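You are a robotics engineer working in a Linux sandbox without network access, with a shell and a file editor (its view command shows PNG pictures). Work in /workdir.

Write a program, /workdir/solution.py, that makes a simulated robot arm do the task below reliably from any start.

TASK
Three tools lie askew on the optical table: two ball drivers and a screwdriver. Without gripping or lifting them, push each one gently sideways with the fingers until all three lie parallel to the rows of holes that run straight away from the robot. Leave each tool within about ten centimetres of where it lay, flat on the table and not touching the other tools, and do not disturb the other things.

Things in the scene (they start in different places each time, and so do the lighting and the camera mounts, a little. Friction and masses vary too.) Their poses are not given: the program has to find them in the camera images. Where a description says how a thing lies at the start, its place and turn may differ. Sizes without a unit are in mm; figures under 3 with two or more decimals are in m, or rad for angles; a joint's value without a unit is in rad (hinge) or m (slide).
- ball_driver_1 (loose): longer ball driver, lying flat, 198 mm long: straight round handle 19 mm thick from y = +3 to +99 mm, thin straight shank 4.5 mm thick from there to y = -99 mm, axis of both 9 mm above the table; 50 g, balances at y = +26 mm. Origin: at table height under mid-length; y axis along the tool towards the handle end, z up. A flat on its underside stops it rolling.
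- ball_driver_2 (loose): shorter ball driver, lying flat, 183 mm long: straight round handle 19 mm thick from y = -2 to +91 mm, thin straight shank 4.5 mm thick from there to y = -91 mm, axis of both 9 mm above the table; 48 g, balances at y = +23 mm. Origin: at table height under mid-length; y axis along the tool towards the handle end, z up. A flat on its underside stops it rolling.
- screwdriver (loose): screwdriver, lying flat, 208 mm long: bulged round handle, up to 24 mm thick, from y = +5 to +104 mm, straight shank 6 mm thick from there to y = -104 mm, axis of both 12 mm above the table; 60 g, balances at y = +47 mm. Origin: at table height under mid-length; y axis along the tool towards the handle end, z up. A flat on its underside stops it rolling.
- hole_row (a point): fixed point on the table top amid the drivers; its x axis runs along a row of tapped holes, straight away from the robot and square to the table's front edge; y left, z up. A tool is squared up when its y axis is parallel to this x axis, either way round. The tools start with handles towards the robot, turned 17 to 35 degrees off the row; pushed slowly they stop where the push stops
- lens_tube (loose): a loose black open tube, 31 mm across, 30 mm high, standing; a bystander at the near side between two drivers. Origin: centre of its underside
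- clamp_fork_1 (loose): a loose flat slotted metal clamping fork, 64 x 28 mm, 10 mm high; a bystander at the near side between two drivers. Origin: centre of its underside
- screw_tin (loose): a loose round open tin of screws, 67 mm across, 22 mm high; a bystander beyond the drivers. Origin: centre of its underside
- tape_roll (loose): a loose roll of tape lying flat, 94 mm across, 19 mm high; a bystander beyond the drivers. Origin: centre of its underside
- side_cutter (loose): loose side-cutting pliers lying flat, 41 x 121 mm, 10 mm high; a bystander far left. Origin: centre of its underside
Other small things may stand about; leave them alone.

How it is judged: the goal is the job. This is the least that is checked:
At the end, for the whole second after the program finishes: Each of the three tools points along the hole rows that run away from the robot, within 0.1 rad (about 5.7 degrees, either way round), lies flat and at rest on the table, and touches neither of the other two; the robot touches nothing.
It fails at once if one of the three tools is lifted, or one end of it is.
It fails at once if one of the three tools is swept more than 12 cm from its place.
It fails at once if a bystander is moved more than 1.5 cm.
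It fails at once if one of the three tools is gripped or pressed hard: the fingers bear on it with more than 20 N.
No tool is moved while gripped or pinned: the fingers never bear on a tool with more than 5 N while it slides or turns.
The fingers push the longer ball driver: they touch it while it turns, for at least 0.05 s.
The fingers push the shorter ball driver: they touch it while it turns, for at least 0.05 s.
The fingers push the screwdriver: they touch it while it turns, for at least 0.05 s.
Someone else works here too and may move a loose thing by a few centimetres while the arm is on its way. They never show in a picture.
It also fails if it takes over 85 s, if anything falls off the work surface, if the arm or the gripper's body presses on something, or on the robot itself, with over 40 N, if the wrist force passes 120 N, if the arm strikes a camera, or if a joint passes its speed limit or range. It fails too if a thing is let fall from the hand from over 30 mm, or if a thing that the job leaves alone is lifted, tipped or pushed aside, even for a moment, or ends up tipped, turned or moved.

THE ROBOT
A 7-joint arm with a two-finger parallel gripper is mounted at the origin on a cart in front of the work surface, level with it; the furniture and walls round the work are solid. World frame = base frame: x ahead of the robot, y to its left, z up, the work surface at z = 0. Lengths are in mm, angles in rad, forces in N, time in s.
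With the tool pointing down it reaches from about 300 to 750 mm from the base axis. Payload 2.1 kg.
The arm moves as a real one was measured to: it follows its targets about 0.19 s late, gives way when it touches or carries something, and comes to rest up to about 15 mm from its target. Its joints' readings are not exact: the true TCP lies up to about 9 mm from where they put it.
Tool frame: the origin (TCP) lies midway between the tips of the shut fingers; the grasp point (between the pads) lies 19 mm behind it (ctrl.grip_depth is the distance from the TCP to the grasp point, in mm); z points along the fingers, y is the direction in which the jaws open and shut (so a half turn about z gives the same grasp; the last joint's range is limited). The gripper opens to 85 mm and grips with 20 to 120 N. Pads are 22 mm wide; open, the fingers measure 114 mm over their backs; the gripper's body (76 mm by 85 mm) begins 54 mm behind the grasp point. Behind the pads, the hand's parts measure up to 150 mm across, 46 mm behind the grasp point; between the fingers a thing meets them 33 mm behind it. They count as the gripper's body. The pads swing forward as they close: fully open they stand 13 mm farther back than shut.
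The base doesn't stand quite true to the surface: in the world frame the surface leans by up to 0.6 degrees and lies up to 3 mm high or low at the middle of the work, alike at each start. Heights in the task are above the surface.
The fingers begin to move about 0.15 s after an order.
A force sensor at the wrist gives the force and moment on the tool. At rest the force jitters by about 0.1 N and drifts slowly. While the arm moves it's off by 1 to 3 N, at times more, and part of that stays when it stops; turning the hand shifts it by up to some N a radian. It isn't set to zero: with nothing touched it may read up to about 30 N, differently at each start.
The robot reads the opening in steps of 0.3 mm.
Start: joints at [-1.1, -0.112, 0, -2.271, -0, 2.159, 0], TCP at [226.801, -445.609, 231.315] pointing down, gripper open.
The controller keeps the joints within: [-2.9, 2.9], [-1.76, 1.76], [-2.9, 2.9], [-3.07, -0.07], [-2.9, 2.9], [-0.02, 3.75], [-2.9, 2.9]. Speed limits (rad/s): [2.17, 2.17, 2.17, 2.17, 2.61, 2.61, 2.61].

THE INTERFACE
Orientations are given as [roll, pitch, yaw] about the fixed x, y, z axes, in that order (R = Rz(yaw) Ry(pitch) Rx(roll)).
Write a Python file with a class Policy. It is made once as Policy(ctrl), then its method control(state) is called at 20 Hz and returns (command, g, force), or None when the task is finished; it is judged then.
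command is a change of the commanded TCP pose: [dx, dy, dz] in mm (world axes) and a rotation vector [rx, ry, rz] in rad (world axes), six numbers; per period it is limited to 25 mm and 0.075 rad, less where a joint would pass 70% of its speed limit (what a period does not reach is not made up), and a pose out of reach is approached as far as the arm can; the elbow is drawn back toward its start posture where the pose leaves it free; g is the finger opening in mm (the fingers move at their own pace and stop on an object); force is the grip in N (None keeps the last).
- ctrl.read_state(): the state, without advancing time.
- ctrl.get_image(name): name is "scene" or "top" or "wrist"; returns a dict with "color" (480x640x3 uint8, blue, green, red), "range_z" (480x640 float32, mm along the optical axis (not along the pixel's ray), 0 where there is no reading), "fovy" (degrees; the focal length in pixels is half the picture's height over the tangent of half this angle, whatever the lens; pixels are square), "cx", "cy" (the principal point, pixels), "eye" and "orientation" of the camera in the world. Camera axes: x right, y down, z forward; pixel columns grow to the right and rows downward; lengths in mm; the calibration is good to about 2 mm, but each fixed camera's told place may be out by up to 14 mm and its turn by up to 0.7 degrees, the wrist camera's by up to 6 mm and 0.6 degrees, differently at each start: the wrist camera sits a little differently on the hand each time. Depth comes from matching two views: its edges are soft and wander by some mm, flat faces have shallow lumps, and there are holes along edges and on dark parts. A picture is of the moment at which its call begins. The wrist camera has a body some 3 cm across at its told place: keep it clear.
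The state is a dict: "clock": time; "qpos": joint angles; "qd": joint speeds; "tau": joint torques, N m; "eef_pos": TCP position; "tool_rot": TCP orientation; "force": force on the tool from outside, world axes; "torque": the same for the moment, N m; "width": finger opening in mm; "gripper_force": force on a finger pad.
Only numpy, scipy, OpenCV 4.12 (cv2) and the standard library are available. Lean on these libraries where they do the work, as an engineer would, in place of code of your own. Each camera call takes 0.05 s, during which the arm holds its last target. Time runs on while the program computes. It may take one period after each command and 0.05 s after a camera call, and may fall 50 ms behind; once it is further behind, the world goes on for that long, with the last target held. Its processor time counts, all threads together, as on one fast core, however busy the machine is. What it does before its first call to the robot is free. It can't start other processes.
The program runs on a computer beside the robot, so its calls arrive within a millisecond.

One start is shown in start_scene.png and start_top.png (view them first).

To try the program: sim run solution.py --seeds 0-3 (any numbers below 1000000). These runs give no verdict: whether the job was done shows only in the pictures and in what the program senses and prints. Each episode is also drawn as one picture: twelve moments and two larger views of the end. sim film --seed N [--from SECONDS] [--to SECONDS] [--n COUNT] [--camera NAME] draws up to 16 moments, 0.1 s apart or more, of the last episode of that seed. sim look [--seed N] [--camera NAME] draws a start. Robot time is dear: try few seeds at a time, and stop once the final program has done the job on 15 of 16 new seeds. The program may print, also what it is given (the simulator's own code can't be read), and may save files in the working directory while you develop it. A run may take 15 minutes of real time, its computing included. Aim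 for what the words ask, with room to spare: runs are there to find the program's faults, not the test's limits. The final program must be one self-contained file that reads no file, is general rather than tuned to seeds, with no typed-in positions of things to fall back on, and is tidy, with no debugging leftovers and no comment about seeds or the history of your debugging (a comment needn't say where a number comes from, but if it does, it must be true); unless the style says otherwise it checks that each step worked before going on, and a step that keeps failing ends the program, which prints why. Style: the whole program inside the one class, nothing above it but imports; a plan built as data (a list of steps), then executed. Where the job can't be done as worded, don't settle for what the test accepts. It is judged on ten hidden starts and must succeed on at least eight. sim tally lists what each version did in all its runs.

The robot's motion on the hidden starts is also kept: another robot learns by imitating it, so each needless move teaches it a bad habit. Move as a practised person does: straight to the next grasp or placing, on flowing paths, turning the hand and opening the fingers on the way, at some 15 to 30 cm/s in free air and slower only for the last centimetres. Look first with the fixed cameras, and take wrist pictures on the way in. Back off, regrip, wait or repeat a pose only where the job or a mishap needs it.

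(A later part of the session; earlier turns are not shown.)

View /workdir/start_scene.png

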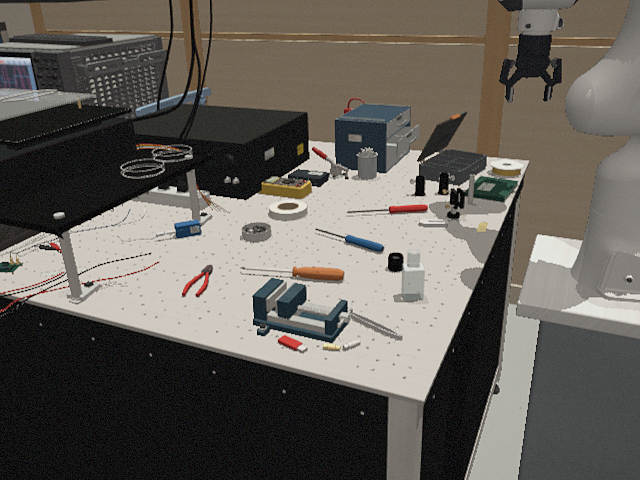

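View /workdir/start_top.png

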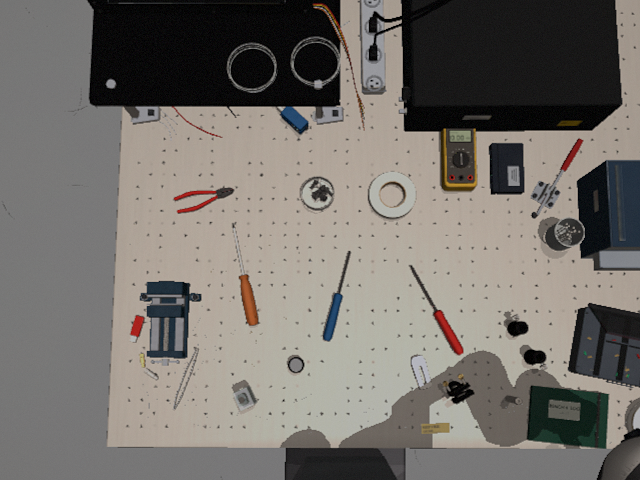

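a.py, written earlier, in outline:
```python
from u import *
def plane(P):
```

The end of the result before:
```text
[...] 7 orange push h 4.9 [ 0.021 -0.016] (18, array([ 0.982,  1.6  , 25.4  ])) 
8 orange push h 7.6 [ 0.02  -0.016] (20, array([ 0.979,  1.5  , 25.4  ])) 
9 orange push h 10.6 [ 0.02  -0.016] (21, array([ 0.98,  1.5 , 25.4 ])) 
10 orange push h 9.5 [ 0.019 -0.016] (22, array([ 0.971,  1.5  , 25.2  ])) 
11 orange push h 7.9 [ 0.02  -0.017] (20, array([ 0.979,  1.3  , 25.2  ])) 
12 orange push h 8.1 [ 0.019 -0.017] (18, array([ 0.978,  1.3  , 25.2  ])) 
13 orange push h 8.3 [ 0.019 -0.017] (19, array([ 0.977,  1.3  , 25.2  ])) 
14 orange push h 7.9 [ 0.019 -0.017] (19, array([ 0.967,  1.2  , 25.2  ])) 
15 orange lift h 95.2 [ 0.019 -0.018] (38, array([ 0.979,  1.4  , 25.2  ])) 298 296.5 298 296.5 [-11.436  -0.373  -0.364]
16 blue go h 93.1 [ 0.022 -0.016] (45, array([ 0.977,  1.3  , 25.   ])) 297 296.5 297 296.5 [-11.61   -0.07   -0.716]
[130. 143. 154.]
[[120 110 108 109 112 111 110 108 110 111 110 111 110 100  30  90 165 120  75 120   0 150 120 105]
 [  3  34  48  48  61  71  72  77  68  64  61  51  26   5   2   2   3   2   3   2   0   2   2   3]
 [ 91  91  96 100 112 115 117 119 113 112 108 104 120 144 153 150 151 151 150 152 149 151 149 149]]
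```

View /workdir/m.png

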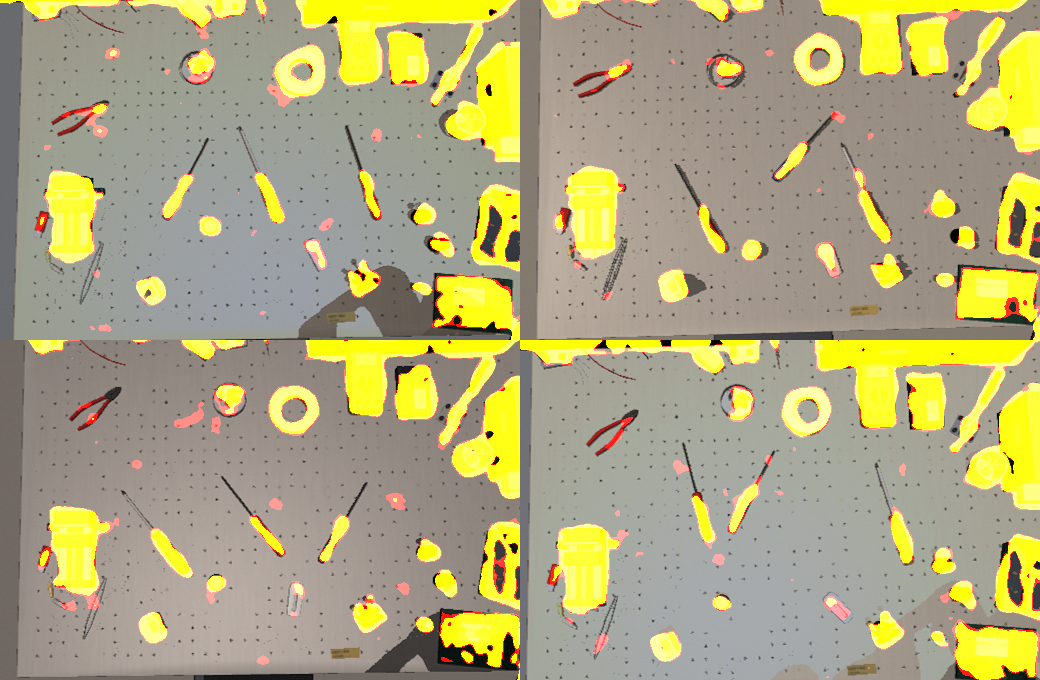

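```bash
cd /workdir; cat > solution.py <<'E'
import itertools

import cv2
import numpy as np
from scipy.spatial.transform import Rotation


class Policy:
    """Squares three drivers up with the table's hole rows by pushing them sideways.

    The top camera gives the layout, from which a list of steps is planned. For each tool the
    open fingers come down either side of the shank and one pad pushes it round, steered by the
    wrist camera; the jaws never close on anything. A tool that has no room to turn is first
    slid aside by its handle.

    Units are mm, rad, s and N. A tool's pose is `front`, the point where handle meets shank,
    and `angle`, the heading from handle to tip.
    """

    # hue: the handle's, as OpenCV counts it; balance: how far behind `front` the tool balances.
    TOOLS = {
        "longer ball driver": dict(hue=0, hue_span=5, handle=96, radius=9.5, shank=102,
                                   shank_radius=2.25, axis=9, balance=23),
        "shorter ball driver": dict(hue=108, hue_span=12, handle=93, radius=9.5, shank=89,
                                    shank_radius=2.25, axis=9, balance=25),
        "screwdriver": dict(hue=12, hue_span=6, handle=99, radius=12, shank=109,
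                            shank_radius=3, axis=12, balance=42),
    }
    HOLE_PITCHES = (24.8, 25.0, 25.2, 25.4)

    SHANK_OPENING, HANDLE_OPENING = 32, 50
    PAD_HALF_WIDTH, FINGER_THICKNESS = 11, 14
    EDGE_TO_TIP = np.array([11.0, 0.0, 5.0])  # visible pad edge to fingertip, tool frame
    TIP_BELOW_AXIS = 5.0                      # fingertips' depth under a tool's axis in a push

    PERIOD, LAG = 0.05, 0.23
    TRAVEL_SPEED, PUSH_SPEED, ACCELERATION = 280, 55, 900
    TRAVEL_HEIGHT, CLEAR_HEIGHT = 100, 34
    LOOK_INTERVAL = 0.24
    BUMP_FORCE = 6.0

    REACHES = (55, 42, 68, 30)                # where to push, from `front` along the shank
    SHIFTS = (15, -15, 28, -28, 42, -42)      # sideways slides that may make room to turn
    CLEARANCE = 9
    LEAST_TURN, TOLERANCE, TOP_TOLERANCE = 0.04, 0.045, 0.07
    ATTEMPTS, TIME_LIMIT = 4, 70

    MAP_ORIGIN, MAP_SHAPE, CELL = np.array([200.0, -560.0]), (380, 560), 2.0
    LOW, TALL = 4.5, 35                       # heights that hinder the fingertips, the knuckles

    class StepFailed(Exception):
        """A step did not have its intended effect; the message says why."""

    def __init__(self, ctrl):
        self.ctrl = ctrl
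        self.tools = {name: dict(spec, name=name, seen=None, offset=None, pushes=0, attempts=0)
                      for name, spec in self.TOOLS.items()}
        self.top_map = np.zeros(self.MAP_SHAPE, np.float32)
        self.wrist_map = np.full(self.MAP_SHAPE, np.nan, np.float32)
        self.top_offset = np.zeros(2)         # wrist camera's positions less the top camera's
        self.row = self.top_row = 0.0         # heading of the hole rows, as each camera sees it
        self.table = 0.0                      # table height under the fingers
        self.tip_samples, self.tip_offset = [], np.zeros(3)
        self.last_look = -np.inf

        self.state = ctrl.read_state()
        self.rest_force = np.array(self.state["force"])
        self.target = np.array(self.state["eef_pos"])   # where the fingertips should be
        self.commanded = self.target.copy()
        self.yaw = self.state["tool_rot"][2]
        self.velocity, self.yaw_rate, self.bias = np.zeros(3), 0.0, np.zeros(3)
        self.history = [np.r_[self.state["clock"], self.target]]
        self.opening = self.SHANK_OPENING
        self.program = self.run()

    def control(self, state):
        self.state = state
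        return next(self.program, None)

    # ------------------------------------------------------------------ the plan

    def run(self):
        """Works through the plan. A step may return further steps, which are done next."""
        plan = [("survey", None), ("withdraw", None), ("inspect", None)]
        while plan:
            action, push = plan.pop(0)
            try:
                step = getattr(self, action)
                plan[:0] = (yield from step(push) if push else step()) or []
            except self.StepFailed as failure:
                print(f"{action} failed: {failure}")
                if not push or not self.may_try(push["tool"]):
                    print("Giving up: the job is not done.")
                    yield from self.withdraw()
                    return
                plan = self.steps_for(push["tool"]) + [s for s in plan if s[1] is not push]

    def may_try(self, tool):
        return tool["attempts"] < self.ATTEMPTS and self.state["clock"] < self.TIME_LIMIT

    def steps_for(self, tool, squared=()):
        push = self.choose_push(tool, squared)
        return [("approach", push), ("push", push)]

    def plan_pushes(self):
        """Steps for all the tools, in the order that gives most room for least travel."""
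        steps = {}

        def steps_in(order):
            for i, name in enumerate(order):
                key = name, frozenset(order[:i])
                if key not in steps:
                    steps[key] = self.steps_for(self.tools[name], key[1])
                yield from steps[key]

        def cost(order):
            stops = [self.target[:2]] + [self.tools[name]["front"] for name in order]
            travel = np.linalg.norm(np.diff(stops, axis=0), axis=1).sum()
            return travel / 30 + sum(p["cost"] for do, p in steps_in(order) if do == "push")

        return list(steps_in(min(itertools.permutations(self.tools), key=cost)))

    def choose_push(self, tool, squared=(), current=None):
        """The push with most room round fingers and tool, once the `squared` tools are done."""
        low, tall = self.distance_maps(tool, squared)
        lying = self.outline(tool, tool["front"], tool["angle"])
        tool_room = min(self.CLEARANCE, max(3, self.room(low, lying) - 1))

        def cost(poses, hands, opening):
            swept = np.vstack([self.outline(tool, *pose) for pose in poses])
            fingers = np.vstack([self.hand_outline(*hand, opening) for hand in hands])
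            knuckles = np.vstack([self.hand_outline(*hand, opening + 44) for hand in hands])
            shortfalls = [tool_room - self.room(low, swept),
                          self.CLEARANCE - self.room(low, fingers),
                          self.CLEARANCE - self.room(tall, knuckles),
                          (max(np.linalg.norm(xy) for xy, _ in hands) - 715) / 10]
            return np.sum(np.maximum(shortfalls, 0) ** 2)

        def shift_cost(shift):
            along, across = self.axes(tool["angle"])
            start = tool["front"] - along * tool["balance"]
            stroke = shift + np.sign(shift) * (self.HANDLE_OPENING / 2 - tool["radius"])
            poses = [(tool["front"] + across * shift * k, tool["angle"]) for k in (0.3, 0.6, 1)]
            hands = [(start + across * stroke * k, tool["angle"]) for k in (0, 0.3, 0.6, 1)]
            return 18 + abs(shift) / 10 + cost(poses, hands, self.HANDLE_OPENING)

        def turn_cost(shift, reach):
            along, across = self.axes(tool["angle"])
            front = tool["front"] + across * shift
            play = np.sign(self.error(tool)) * (self.SHANK_OPENING / 2 - tool["shank_radius"])
            poses = [self.turned(tool, front, a) for a in np.linspace(tool["angle"], self.row, 9)]
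            hands = [(f + [reach, -play] @ self.axes(a), a) for f, a in poses]
            hands.append((front + along * reach, tool["angle"]))
            return self.REACHES.index(reach) + cost(poses[1:], hands, self.SHANK_OPENING)

        best = dict(cost=np.inf)
        for shift in (0,) + (() if tool["pushes"] > 1 else self.SHIFTS):
            base = shift_cost(shift) if shift else 0
            base -= 8 * bool(current and current["shift"] == shift)   # reluctance to change course
            for reach in self.REACHES:
                if base - 2 < best["cost"]:
                    total = base + turn_cost(shift, reach)
                    total -= 2 * bool(current and current["reach"] == reach)
                    if total < best["cost"]:
                        best = dict(tool=tool, shift=shift, reach=reach, cost=total)
        return best

    # ------------------------------------------------------------------ the steps

    def survey(self):
        """Finds the tools, the hole rows and the bystanders from above; returns the pushes."""
        for _ in range(self.ATTEMPTS):
            view = self.take_view("top", 1)
            poses = {name: self.find_handle(view, tool) for name, tool in self.tools.items()}
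            missing = [name for name, pose in poses.items() if pose is None]
            if not missing:
                break
            yield self.drive(np.zeros(3), self.yaw)
        else:
            raise self.StepFailed(f"cannot find the {' or the '.join(missing)}")
        for name, (front, angle) in poses.items():
            self.tools[name].update(front=front, angle=angle, top_front=front)
        dark = cv2.morphologyEx(view["grey"], cv2.MORPH_BLACKHAT, np.ones((5, 5)))
        holes = (dark > 0.12 * view["grey"]) & (abs(view["height"]) < 12)
        self.row = self.top_row = self.row_heading(view, holes, 1, 10)
        self.map_from_top(view)
        return self.plan_pushes()

    def approach(self, push):
        """Flies in one arc to the start of a push, correcting it from the wrist pictures."""
        tool, start = push["tool"], self.state["clock"]
        if not self.may_try(tool):
            raise self.StepFailed(f"no attempts or time left for the {tool['name']}")
        tool["attempts"] += 1
        ceiling = max(self.TRAVEL_HEIGHT, self.target[2] - self.table)
        risen = landing = False
        while self.state["clock"] < start + 8:
            tip = self.tip()
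            height = tip[2] - self.table
            risen = risen or height > self.CLEAR_HEIGHT - 6
            if risen and np.linalg.norm(self.landing_spot(push) - tip[:2]) < 230 and self.look():
                if not landing and tool["seen"] == self.last_look:
                    push.update(self.choose_push(tool, current=push))
            if risen:
                self.opening = self.HANDLE_OPENING if push["shift"] else self.SHANK_OPENING
            spot = self.landing_spot(push)
            way = spot - self.target[:2]
            distance = np.linalg.norm(way)
            miss = abs(self.axes(tool["angle"]) @ (spot - tip[:2]))
            in_sight = tool["seen"] is not None and tool["seen"] > start
            landing = landing or (risen and in_sight and distance < 6 and max(miss) < 14
                                  and len(self.tip_samples) > 0
                                  and abs(self.state["width"] - self.opening) < 3)
            if landing:
                level = self.push_height(tool)
                if height < level + 1.5 and miss[1] < 5:
                    return
                if height < 18 and miss[1] > 7:
                    level = 18
                if self.felt_force()[2] > self.BUMP_FORCE:
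                    raise self.StepFailed(f"the fingers met something at the {tool['name']}")
            else:
                level = min(ceiling, 85 + 0.3 * distance, self.CLEAR_HEIGHT + 1.8 * distance)
                if not (in_sight and self.tip_samples):
                    level = max(level, self.TRAVEL_HEIGHT)
                self.rest_force += 0.2 * self.felt_force()
            headroom = np.clip((self.target[2] - self.table - 20) / 20, 0, 1)
            across = self.homing(way, self.TRAVEL_SPEED * (1 if risen else headroom))
            climb = self.homing(np.array([self.table + level - self.target[2]]), 200)
            yield self.drive(np.r_[across, climb], tool["angle"] if risen else self.yaw)
        raise self.StepFailed(f"could not {'reach' if in_sight else 'see'} the {tool['name']}")

    def push(self, push):
        """Turns the tool square; or slides it aside and returns the steps that will turn it."""
        tool = push["tool"]
        tool["pushes"] += 1
        if push["shift"]:
            yield from self.slide(tool, push["shift"])
            return self.steps_for(tool)
        for _ in range(self.ATTEMPTS):
            yield from self.turn(tool, push["reach"])
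            if abs(self.error(tool)) < self.TOLERANCE:
                return
        raise self.StepFailed(f"the {tool['name']} will not settle square")

    def withdraw(self):
        """Lifts the hand clear of the tools."""
        while self.tip()[2] < self.table + self.TRAVEL_HEIGHT - 20:
            way = np.array([0, 0, self.table + self.TRAVEL_HEIGHT - self.target[2]])
            yield self.drive(self.homing(way, 200), self.yaw)

    def inspect(self):
        """Checks the tools once more; returns steps for any that is no longer square."""
        self.look(now=True)
        view = self.take_view("top", 1)
        steps = []
        for name, tool in self.tools.items():
            pose = None if tool["seen"] == self.last_look else self.find_handle(view, tool)
            if pose and abs(pose[1] - self.top_row) > self.TOP_TOLERANCE:
                tool.update(front=pose[0] + self.top_offset, angle=pose[1] - self.top_row + self.row)
            print(f"The {name} lies {np.degrees(self.error(tool)):+.1f} degrees off the rows.")
            if abs(self.error(tool)) > self.TOP_TOLERANCE:
                steps += self.steps_for(tool)
        yield self.drive(np.zeros(3), self.yaw)
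        return steps and steps + [("withdraw", None), ("inspect", None)]

    # ------------------------------------------------------------------ pushing

    def turn(self, tool, reach):
        """Pushes the shank round the balance point with one pad until the tool is square."""
        side = np.copysign(1, self.error(tool))
        aim = self.row - side * max(0, self.LEAST_TURN - abs(self.error(tool)))
        lever = reach + tool["balance"]
        play = self.opening / 2 - tool["shank_radius"]
        first_angle, deadline = tool["angle"], self.state["clock"] + 7
        looked_from, speed = self.tip()[:2], 0.0
        while True:
            tip = self.tip()[:2]
            if self.look() and tool["seen"] == self.last_look:
                looked_from = tip
            if self.state["clock"] > min(deadline, tool["seen"] + 0.9):
                yield from self.release(tool, side)
                raise self.StepFailed(f"lost track of the {tool['name']} while pushing it")
            along, across = self.axes(tool["angle"])
            gap = play + side * (looked_from - tool["front"]) @ across
            if gap < -7:
                raise self.StepFailed(f"the finger passed over the {tool['name']}")
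            touching = gap < 2.5 and side * (first_angle - tool["angle"]) > 0.025
            arc = side * (tool["angle"] - aim) * lever
            left = arc + (0 if touching else gap) + side * (self.tip()[:2] - looked_from) @ across
            left -= 0.7 * self.LAG * speed
            if left < 0:
                break
            speed = min(self.PUSH_SPEED, 9 + 3 * left, speed + 15)
            heading = aim + side * min(left, arc) / lever
            outward = 2 * (reach - (self.target[:2] - tool["front"]) @ along)
            yield self.skim(tool, -side * speed * self.axes(heading)[1] + outward * along, heading)
        yield from self.release(tool, side)
        if tool["seen"] != self.last_look:
            raise self.StepFailed(f"cannot see the {tool['name']} after pushing it")

    def slide(self, tool, shift):
        """Pushes the handle at its balance point, so that the tool moves aside without turning."""
        side, across = -np.sign(shift), self.axes(tool["angle"])[1]
        before = self.pivot(tool)
        end = before + across * (shift - side * (self.opening / 2 - tool["radius"]))
        while np.linalg.norm(end - self.target[:2]) > 1:
            self.look()
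            yield self.skim(tool, self.homing(end - self.target[:2], self.PUSH_SPEED), self.yaw)
        yield from self.release(tool, side)
        if (self.pivot(tool) - before) @ across / shift < 0.5:
            raise self.StepFailed(f"the {tool['name']} did not slide aside")

    def release(self, tool, side):
        """Eases the pad off the tool, so that rising cannot drag it, and looks at the result."""
        for speed in (0, 0, 15, 30, 35, 30, 15):
            yield self.skim(tool, side * speed * self.axes(self.yaw)[1], self.yaw)
        self.look(now=True)

    def skim(self, tool, velocity, yaw):
        """One period's move at pushing height, giving way to the table and stopping at a jam."""
        force = self.felt_force()
        if np.linalg.norm(force[:2]) > self.BUMP_FORCE:
            raise self.StepFailed(f"something resists the push on the {tool['name']}")
        if force[2] > 0.6 * self.BUMP_FORCE:
            self.bias[2] += 0.5
        climb = 5 * (self.table + self.push_height(tool) - self.target[2])
        return self.drive(np.r_[velocity, climb], yaw)

    # ------------------------------------------------------------------ motion

    def drive(self, velocity, yaw):
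        """One period's command: speeds ramp smoothly and the arm's standing error is taken out."""
        change = velocity - self.velocity
        limit = self.ACCELERATION * self.PERIOD
        self.velocity = self.velocity + change * limit / max(limit, np.linalg.norm(change))
        rate = np.clip(5 * (yaw - self.yaw), -1.2, 1.2)
        self.yaw_rate += np.clip(rate - self.yaw_rate, -0.3, 0.3)

        times, *targets = np.array(self.history).T
        due = np.array([np.interp(self.state["clock"] - self.LAG, times, t) for t in targets])
        calm = 1 / (1 + ((self.target - due) / 10) ** 2)
        self.bias = np.clip(self.bias + 0.12 * calm * np.clip(due - self.tip(), -6, 6), -25, 25)

        self.target = self.target + self.velocity * self.PERIOD
        self.yaw += self.yaw_rate * self.PERIOD
        self.history = self.history[-12:] + [np.r_[self.state["clock"], self.target]]
        move = self.target + self.bias - self.commanded
        self.commanded += move
        return np.r_[move, 0, 0, self.yaw_rate * self.PERIOD], self.opening, 20

    def homing(self, way, top_speed):
        """The velocity that covers `way` and brakes in time."""
        distance = max(np.linalg.norm(way), 1e-6)
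        return way / distance * min(top_speed, np.sqrt(self.ACCELERATION * distance), 6 * distance)

    def tip(self):
        """Midpoint of the fingertips, in the frame in which the wrist camera reports things."""
        swing = self.pad_setback(self.SHANK_OPENING) - self.pad_setback(self.state["width"])
        offset = self.tip_offset + [0, 0, swing]
        return self.state["eef_pos"] + self.rotation(self.state["tool_rot"]) @ offset

    def felt_force(self):
        return self.state["force"] - self.rest_force

    @staticmethod
    def pad_setback(opening):
        return 13 * ((opening - 11) / 74) ** 2

    # ------------------------------------------------------------------ pictures

    def take_view(self, camera, stride):
        """A picture as world points, heights over the table and colours balanced on the table."""
        image = self.ctrl.get_image(camera)
        depth = cv2.medianBlur(np.ascontiguousarray(image["range_z"][::stride, ::stride]), 3)
        colour = np.ascontiguousarray(image["color"][::stride, ::stride])
        rows, columns = np.indices(depth.shape, np.float32) * stride
        rays, eye = self.rays(image, columns, rows), np.float32(image["eye"])
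        points, valid = eye + rays * depth[..., None], depth > 0

        sample = points[::5, ::5][valid[::5, ::5] & (abs(points[::5, ::5, 2]) < 45)].astype(float)
        if len(sample) < 100:
            raise self.StepFailed(f"the {camera} camera does not see the table")
        basis = np.c_[sample[:, :2], np.ones(len(sample))]
        plane = np.array([0, 0, np.median(sample[:, 2])])
        for band in (8, 5, 3):
            near = abs(basis @ plane - sample[:, 2]) < band
            plane = np.linalg.lstsq(basis[near], sample[near, 2], rcond=None)[0]
        normal = np.float32([-plane[0], -plane[1], 1])
        height = np.where(valid, points @ normal - np.float32(plane[2]), 0)

        white = np.median(colour[::5, ::5][(valid & (abs(height) < 3))[::5, ::5]], axis=0)
        balanced = cv2.transform(colour, np.diag(130 / np.maximum(white, 1)))
        return dict(image=image, eye=eye, rays=rays, points=points, valid=valid, height=height,
                    plane=plane, normal=normal, hsv=cv2.cvtColor(balanced, cv2.COLOR_BGR2HSV),
                    grey=cv2.cvtColor(balanced, cv2.COLOR_BGR2GRAY))

    def rays(self, image, columns, rows):
        """World directions through pixels, per mm of range along the optical axis."""
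        focal = float(len(image["color"]) / 2 / np.tan(np.radians(image["fovy"]) / 2))
        local = np.stack([(columns - float(image["cx"])) / focal,
                          (rows - float(image["cy"])) / focal, np.ones_like(rows)], axis=-1)
        return local @ np.float32(self.rotation(image["orientation"]).T)

    @staticmethod
    def project(view, pixels, height):
        """Where the pixels' rays cross the given height over the table."""
        rays = view["rays"][pixels]
        drop = view["plane"][2] + height - view["eye"] @ view["normal"]
        return view["eye"][:2] + rays[:, :2] * (drop / (rays @ view["normal"]))[:, None]

    @staticmethod
    def coloured(hsv, tool, saturation):
        hue_error = abs((hsv[..., 0].astype(np.int16) - tool["hue"] + 90) % 180 - 90)
        return (hue_error <= tool["hue_span"]) & (hsv[..., 1] > saturation) & (hsv[..., 2] > 25)

    def row_heading(self, view, holes, least_area, most_area):
        """Heading of the square grid that fits the holes; the last known one if none does."""
        _, _, stats, centres = cv2.connectedComponentsWithStats(np.uint8(holes))
        areas = stats[:, cv2.CC_STAT_AREA]
        columns, rows = np.rint(centres[(areas >= least_area) & (areas < most_area)]).astype(int).T
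        if len(rows) < 20:
            return self.row
        xy = self.project(view, (rows, columns), 0)
        headings = np.radians(np.arange(-6, 6.1, 0.2))
        both = np.r_[headings, headings + np.pi / 2]
        spread = xy @ np.array([np.cos(both), np.sin(both)])
        fit = np.max([abs(np.exp(2j * np.pi * spread / pitch).mean(0)).reshape(2, -1).mean(0)
                      for pitch in self.HOLE_PITCHES], axis=0)
        return headings[fit.argmax()] if fit.max() > 0.2 + 2.5 / np.sqrt(len(xy)) else self.row

    def find_handle(self, view, tool):
        """A tool's pose from its whole handle in a top view, or None."""
        best, pose = 1.0, None
        for saturation in (55, 38, 80, 25):
            mask = np.uint8(self.coloured(view["hsv"], tool, saturation))
            _, labels, stats, _ = cv2.connectedComponentsWithStats(mask)
            areas = stats[:, cv2.CC_STAT_AREA]
            for label in np.flatnonzero((areas > 200) & (areas < 900)):
                pixels = np.nonzero(labels == label)
                xy = self.project(view, pixels, tool["axis"])
                variances, directions = np.linalg.eigh(np.cov(xy.T))
                width, length = np.sqrt(12 * variances)
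                misfit = np.hypot((length + 2 - tool["handle"]) / 12,
                                  (width + 2 - 2 * tool["radius"]) / 6)
                if misfit < best and 3 < np.median(view["height"][pixels]) < 28:
                    along = directions[:, 1] * np.sign(directions[0, 1])
                    best = misfit
                    pose = xy.mean(0) + along * tool["handle"] / 2, np.arctan2(along[1], along[0])
            if best < 0.5:
                break
        return pose

    def look(self, now=False):
        """Takes a wrist picture, if one is due, and updates all it shows; says if it took one."""
        if not now and self.state["clock"] < self.last_look + self.LOOK_INTERVAL:
            return False
        self.state = self.ctrl.read_state()
        self.last_look = self.state["clock"]
        view = self.take_view("wrist", 2)
        self.table = view["plane"] @ [*self.tip()[:2], 1]
        if self.tip()[2] - self.table > 60:
            self.row = self.row_heading(view, view["height"] < -1.3, 2, 100)
            if len(self.tip_samples) < 5 and abs(self.state["width"] - self.SHANK_OPENING) < 1:
                self.locate_fingertips(view["image"])

        local = (view["points"] - np.float32(self.tip())) @ np.float32(
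            self.rotation(self.state["tool_rot"]))
        ahead, down = local[..., 0], local[..., 2]
        hand = view["valid"] & (((ahead > -15) & (down < -2)) | ((ahead > -50) & (down < -30)))
        view["clear"] = view["valid"] & ~self.grow(hand, 4)
        view["raised"] = view["clear"] & (view["height"] > self.LOW)
        view["rim"] = self.grow(hand, 6)
        view["rim"][[0, -1]] = view["rim"][:, [0, -1]] = True

        for tool in self.tools.values():
            pose = self.track(view, tool)
            if pose:
                tool.update(front=pose[0], angle=pose[1], seen=self.last_look)
                if not tool["pushes"]:
                    tool["offset"] = tool["front"] - tool["top_front"]
        offsets = [tool["offset"] for tool in self.tools.values() if tool["offset"] is not None]
        if offsets:
            self.top_offset = np.median(offsets, axis=0)
        for tool in self.tools.values():
            if tool["seen"] is None:
                tool["front"] = tool["top_front"] + self.top_offset
        self.map_from_wrist(view)
        self.state = self.ctrl.read_state()
        return True

    def locate_fingertips(self, image):
        """Finds the pads' ends in a wrist picture, which cancels the camera's mounting error."""
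        to_world = self.rotation(self.state["tool_rot"])
        eye = (image["eye"] - self.state["eef_pos"]) @ to_world
        depth = image["range_z"]
        rows, columns = np.nonzero(abs(depth - np.linalg.norm(eye) + 15) < 25)
        local = eye + self.rays(image, columns, rows) * depth[rows, columns, None] @ to_world
        grey = cv2.cvtColor(image["color"], cv2.COLOR_BGR2GRAY)
        edges = []
        for side in (1, -1):
            centre = [0, side * (self.state["width"] / 2 + 4), -10]
            on_pad = np.all(abs(local - centre) < [20, 14, 18], axis=1)
            if on_pad.sum() < 200:
                return
            end = np.argmax(np.bincount(rows[on_pad]) >= 12)
            near_end = on_pad & (abs(rows - end - 4) <= 2)
            if near_end.sum() < 30:
                return
            column = int(round(columns[near_end].mean()))
            brightness = np.log(grey[end - 8:end + 9, column - 7:column + 8].mean(1) + 5)
            ray = self.rays(image, column, end - 7.5 + np.diff(brightness).argmin()) @ to_world
            face = np.percentile(local[on_pad, 0], 15)
            edges.append(eye + ray * (face - eye[0]) / ray[0])
        sample = np.mean(edges, axis=0) + self.EDGE_TO_TIP
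        if np.linalg.norm(sample) < 12:
            self.tip_samples.append(sample)
            before = self.tip()
            self.tip_offset = np.median(self.tip_samples, axis=0)
            # Restate the targets for the new fingertip point, leaving the command as it is.
            change = self.tip() - before
            self.target, self.bias = self.target + change, self.bias - change
            self.history = [entry + np.r_[0, change] for entry in self.history]

    def track(self, view, tool):
        """A tool's pose from a wrist view, by a line through its cross-sections' middles; or None."""
        raised = view["raised"]
        xy, height = self.project(view, raised, tool["axis"]), view["height"][raised]
        along, across = self.axes(tool["angle"])
        crest = (self.coloured(view["hsv"][raised], tool, 35) & (height > 13) & (height < 28)
                 & (np.linalg.norm(xy - tool["front"] + along * tool["handle"] / 2, axis=1) < 110))
        if crest.sum() < 80:
            return None
        centre, rim = np.median(xy[crest], axis=0), view["rim"][raised]
        for shank_length in (0, 50, tool["shank"] - 10):
            s, t = (xy - centre) @ along, (xy - centre) @ across
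            rear, front = np.percentile(s[crest], [1, 99])
            on_tool = ((s > rear) & (s < front + shank_length)
                       & (abs(t) < np.where(s < front + 6, tool["radius"] + 10, 10)))
            section = ((s[on_tool] - rear) / 3).astype(int)
            count = np.bincount(section)
            place, middle, square, cut = (np.bincount(section, v[on_tool]) / np.maximum(count, 1)
                                          for v in (s, t, t * t, rim))
            whole = (count >= 4) & (cut == 0)
            if whole.sum() < 6:
                return None
            middles = centre + np.outer(place, along) + np.outer(middle, across)
            line = cv2.fitLine(np.float32(middles[whole]), cv2.DIST_HUBER, 0.5, 0.01, 0.001)
            direction, centre = line.astype(float).reshape(2, 2)
            direction *= np.copysign(1, direction @ along)
            angle = np.arctan2(direction[1], direction[0])
            along, across = self.axes(angle)
        if whole.sum() < 14:
            return None
        thick = 12 * (square - middle ** 2) > (1.2 * tool["radius"]) ** 2
        neck = np.flatnonzero(thick[:-2] & ~thick[1:-1] & ~thick[2:]
                              & whole[:-2] & whole[1:-1] & whole[2:])
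        if len(neck):
            front = middles[neck[0]]
        elif tool["seen"] is not None:
            front = tool["front"]
        else:
            return None
        return centre + along * ((front - centre) @ along), angle

    # ------------------------------------------------------------------ obstacle maps

    def map_from_top(self, view):
        """Maps the bystanders. Depth is coarse, so low things must show in colour as well."""
        height = cv2.GaussianBlur(view["height"], (0, 0), 2)
        plain = cv2.medianBlur(view["grey"], 5)
        marked = cv2.morphologyEx(plain, cv2.MORPH_GRADIENT, np.ones((3, 3))) > 12
        vivid = cv2.medianBlur(view["hsv"], 3)[..., 1] > 90
        things = (height > 9) | (marked & (height > 4.5)) | (vivid & (height > 0))
        things &= view["valid"] & (height < 250)
        xy, heights = view["points"][things][:, :2], np.maximum(height[things], 2 * self.LOW)
        apart = np.all([self.gap_to(tool, xy) > 10 for tool in self.tools.values()], axis=0)
        np.maximum.at(self.top_map, self.cells(xy[apart]), heights[apart])
        self.top_map = cv2.morphologyEx(self.top_map, cv2.MORPH_CLOSE, np.ones((5, 5)))
        self.top_map = cv2.morphologyEx(self.top_map, cv2.MORPH_OPEN, np.ones((3, 3)))

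    def map_from_wrist(self, view):
        """Overwrites the map where the wrist camera sees the table or a bystander."""
        raised = view["raised"]
        xy, heights = view["points"][raised][:, :2], view["height"][raised]
        self.wrist_map[self.cells(view["points"][view["clear"] & ~raised][:, :2])] = 0
        apart = np.all([self.gap_to(tool, self.project(view, raised, tool["axis"]))
                        > (8 if tool["seen"] == self.last_look else 45)
                        for tool in self.tools.values()], axis=0)
        self.wrist_map[self.cells(xy[apart])] = heights[apart]

    def distance_maps(self, tool, squared):
        """Signed distances to all that is low and all that is tall, leaving out this tool."""
        cells = np.rint(self.top_offset / self.CELL).astype(int)
        heights = np.where(np.isnan(self.wrist_map), np.roll(self.top_map, cells, (0, 1)),
                           self.wrist_map)
        for name, other in self.tools.items():
            if other is not tool:
                angle = self.row if name in squared else other["angle"]
                rows, columns = self.cells(
                    self.outline(other, *self.turned(other, other["front"], angle)))
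                cv2.fillPoly(heights, [np.int32(np.c_[columns, rows])], 2 * other["radius"])
        return [self.CELL * (cv2.distanceTransform(np.uint8(heights <= level), cv2.DIST_L2, 3)
                             - cv2.distanceTransform(np.uint8(heights > level), cv2.DIST_L2, 3))
                for level in (self.LOW, self.TALL)]

    def cells(self, xy):
        index = ((xy - self.MAP_ORIGIN) / self.CELL).astype(int)
        return tuple(np.clip(index[:, i], 0, self.MAP_SHAPE[i] - 1) for i in (0, 1))

    def room(self, distances, xy):
        return distances[self.cells(xy)].min()

    @staticmethod
    def grow(mask, pixels):
        return cv2.dilate(np.uint8(mask), np.ones((2 * pixels + 1,) * 2)) > 0

    # ------------------------------------------------------------------ geometry

    @staticmethod
    def rotation(roll_pitch_yaw):
        return Rotation.from_euler("xyz", roll_pitch_yaw).as_matrix()

    @staticmethod
    def axes(angle):
        """Unit vectors along a heading and to its left."""
        return np.array([[np.cos(angle), np.sin(angle)], [-np.sin(angle), np.cos(angle)]])

    def error(self, tool):
        return tool["angle"] - self.row

    def pivot(self, tool):
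        """The balance point, about which a tool turns when its shank is pushed."""
        return tool["front"] - self.axes(tool["angle"])[0] * tool["balance"]

    def turned(self, tool, front, angle):
        """Pose of a tool at `front` after it has been pushed round to `angle`."""
        swing = self.axes(angle)[0] - self.axes(tool["angle"])[0]
        return front + swing * tool["balance"], angle

    def push_height(self, tool):
        return tool["axis"] - self.TIP_BELOW_AXIS

    def landing_spot(self, push):
        tool = push["tool"]
        if push["shift"]:
            return self.pivot(tool)
        return tool["front"] + self.axes(tool["angle"])[0] * push["reach"]

    def outline(self, tool, front, angle):
        """Points round a tool in the given pose."""
        steps = np.arange(12) / 11
        s = np.concatenate([(steps - 1) * tool["handle"], steps * tool["shank"]])
        t = np.repeat([tool["radius"], tool["shank_radius"]], len(steps))
        half = np.column_stack([s, t])
        return front + np.vstack([half, half[::-1] * [1, -1]]) @ self.axes(angle)

    def hand_outline(self, xy, yaw, opening):
        """Points under both fingers."""
        local = [(x * self.PAD_HALF_WIDTH, side * (opening / 2 + y * self.FINGER_THICKNESS))
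                 for x in (-1, 0, 1) for y in (0, 0.5, 1) for side in (1, -1)]
        return xy + local @ self.axes(yaw)

    def gap_to(self, tool, xy):
        """Distances from points to a tool's footprint."""
        s, t = self.axes(tool["angle"]) @ (xy - tool["front"]).T
        parts = (-tool["handle"], 0, tool["radius"]), (0, tool["shank"], tool["shank_radius"])
        return np.minimum(*(np.hypot(s - np.clip(s, a, b), t - np.clip(t, -r, r))
                            for a, b, r in parts))
E
cat > devtail.py <<'E'

import pickle, time
Base=Policy
class Policy(Base):
    def __init__(s,c):
        s.log=[];s.ims=[];s.tag='';s.tl=[];s.ev=[];s.key=0
        super().__init__(c)
    def take_view(s,cam,k):
        st=s.state; v=super().take_view(cam,k); s.ims.append((s.tag,st,v['image'])); s.v=v; return v
    def look(s,now=False):
        r=super().look(now)
        if r:
            s.ev.append((s.tag,s.last_look,s.table,s.row,{n:(t['front'].copy(),t['angle']) for n,t in s.tools.items() if t['seen']==s.last_look}))
        return r
    def d(s,p): return '%s sh %d re %d c %.0f ang %.1f'%(p['tool']['name'][:7],p['shift'],p['reach'],p['cost'],np.degrees(s.error(p['tool'])))
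    def approach(s,p):
        s.tag='app'; a=s.d(p); r=yield from super().approach(p); print('%.1f'%s.state['clock'],a,'->',s.d(p)[8:],'off',np.round(p['tool']['offset']),'at',np.round(s.tip()[:2])); return r
    def turn(s,t,r):
        s.n+=1; yield from super().turn(t,r)
    def push(s,p):
        s.tag='push';s.n=0;t=p['tool'];f,a=t['front'].copy(),t['angle'];p0=s.pivot(t);i=len(s.log);r=yield from super().push(p);L=s.log[i:]
        h=[l[3][2]-l[4] for l in L];F=np.array([l[5] for l in L])
        print('   %.1f err %.1f n %d pivotmove %s h %.1f..%.1f F %s row %.1f'%(s.state['clock'],np.degrees(s.error(t)),s.n,np.round(s.pivot(t)-p0),min(h),max(h),np.round(abs(F).max(0),1),np.degrees(s.row)));s.tag='end';return r
    def control(s,st):
        t=time.process_time();r=super().control(st);s.tl.append(time.process_time()-t)
        s.log.append((s.tag,s.state,s.target.copy(),s.tip(),s.table,s.felt_force(),s.bias.copy(),s.yaw))
        if r is None:
            top=[s.find_handle(s.v,t) for t in s.tools.values()]
            k=int(s.ims[0][2]['eye'][0]*100)
            print('top check',[p and round(float(np.degrees(p[1]-s.top_row)),1) for p in top],'tip',np.round(s.tip_offset,1),np.round(np.ptp(s.tip_samples,axis=0),1),'cpu',np.round(sorted(s.tl)[-4:],3),k)
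            pickle.dump((s.log,s.ims,s.ev,s.top_map,s.wrist_map,s.top_offset),open(f'data/r{k}.pk','wb'))
        return r
E
cat solution.py devtail.py > dev.py; sim run dev.py --seeds 2-3
```

```text
seed 2: stopped at 17.67 s: the program stopped with an error, or used up its computing time (17.67 s, 0.12 s of it while the program computed)
  peaks (forces smoothed over 0.04 s; joint_speed as a share of its limit): {'wrist_N': 2.06, 'joint_speed': 0.47}; upsets: ['ball_driver_1 was moved 19 mm at 12.3 s']
  printed:
    Traceback (most recent call last):
      File "/workdir/dev.py", line 700, in control
        pickle.dump((s.log,s.ims,s.ev,s.top_map,s.wrist_map,s.top_offset),open(f'data/r{k}.pk','wb'))
        ~~~~~~~~~~~^^^^^^^^^^^^^^^^^^^^^^^^^^^^^^^^^^^^^^^^^^^^^^^^^^^^^^^^^^^^^^^^^^^^^^^^^^^^^^^^^^
    OSError: [Errno 27] File too large
    3.1 screwdr sh 0 re 55 c 0 ang 21.8 -> sh 0 re 55 c -10 ang 22.5 off [ 1. -5.] at [ 555. -146.]
       5.5 err 0.3 n 1 pivotmove [ 1. -3.] h 5.3..8.2 F [1.3 1.1 0.5] row 0.8
    8.0 shorter sh 0 re 55 c 0 ang -44.8 -> sh 0 re 55 c -10 ang -43.6 off [ -2. -10.] at [643. -99.]
       11.4 err 0.7 n 1 pivotmove [ 8. 12.] h 2.4..5.2 F [0.8 1.2 1.7] row 0.8
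    14.4 longer  sh 0 re 55 c 0 ang 27.0 -> sh 0 re 55 c -10 ang 28.2 off [ 16. -11.] at [545. 175.]
       16.8 err 0.5 n 1 pivotmove [-1. -5.] h -0.3..5.4 F [0.8 0.8 1.1] row 0.8
    The longer ball driver lies +0.7 degrees off the rows.
    The shorter ball driver lies +0.8 degrees off the rows.
    The screwdriver lies +0.6 degrees off the rows.
    top check [None, 0.2, -0.1] tip [ 4.9 -1.3  0.8] [0.2 0.6 0.3] cpu [0.037 0.044 0.056 0.17 ] 38368
seed 3: stopped at 17.87 s: the program stopped with an error, or used up its computing time (17.87 s, 0.12 s of it while the program computed)
  peaks (forces smoothed over 0.04 s; joint_speed as a share of its limit): {'wrist_N': 1.75, 'joint_speed': 0.25}; upsets: ['ball_driver_1 was moved 25 mm at 1.7 s']
  printed:
    Traceback (most recent call last):
      File "/workdir/dev.py", line 700, in control
        pickle.dump((s.log,s.ims,s.ev,s.top_map,s.wrist_map,s.top_offset),open(f'data/r{k}.pk','wb'))
        ~~~~~~~~~~~^^^^^^^^^^^^^^^^^^^^^^^^^^^^^^^^^^^^^^^^^^^^^^^^^^^^^^^^^^^^^^^^^^^^^^^^^^^^^^^^^^
    OSError: [Errno 27] File too large
    3.0 shorter sh 0 re 55 c 0 ang -31.6 -> sh 0 re 55 c -10 ang -31.2 off [3. 6.] at [ 574. -197.]
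       5.5 err 0.7 n 1 pivotmove [3. 7.] h 0.6..4.8 F [0.9 0.9 1. ] row 1.0
    8.5 longer  sh 0 re 55 c 0 ang 36.3 -> sh 0 re 55 c -10 ang 37.3 off [-7. 29.] at [568.  68.]
       11.1 err 0.4 n 1 pivotmove [-0. -4.] h 2.2..5.0 F [0.9 1.  0.7] row 1.0
    14.1 screwdr sh 0 re 55 c 0 ang 37.8 -> sh 0 re 55 c -10 ang 38.3 off [ 9. 11.] at [555. 244.]
       17.0 err 0.2 n 1 pivotmove [-1. -4.] h 2.0..8.1 F [0.9 1.2 1.6] row 1.0
    The longer ball driver lies +0.9 degrees off the rows.
    The shorter ball driver lies +1.0 degrees off the rows.
    The screwdriver lies +0.4 degrees off the rows.
    top check [0.6, 0.2, None] tip [-0.1 -0.5 -2.4] [0.2 0.3 1.3] cpu [0.036 0.037 0.06  0.176] 39804
seed 2 drawn, picture: /workdir/pics/film_10_2.png
seed 3 drawn, picture: /workdir/pics/film_10_3.png
2 run
```

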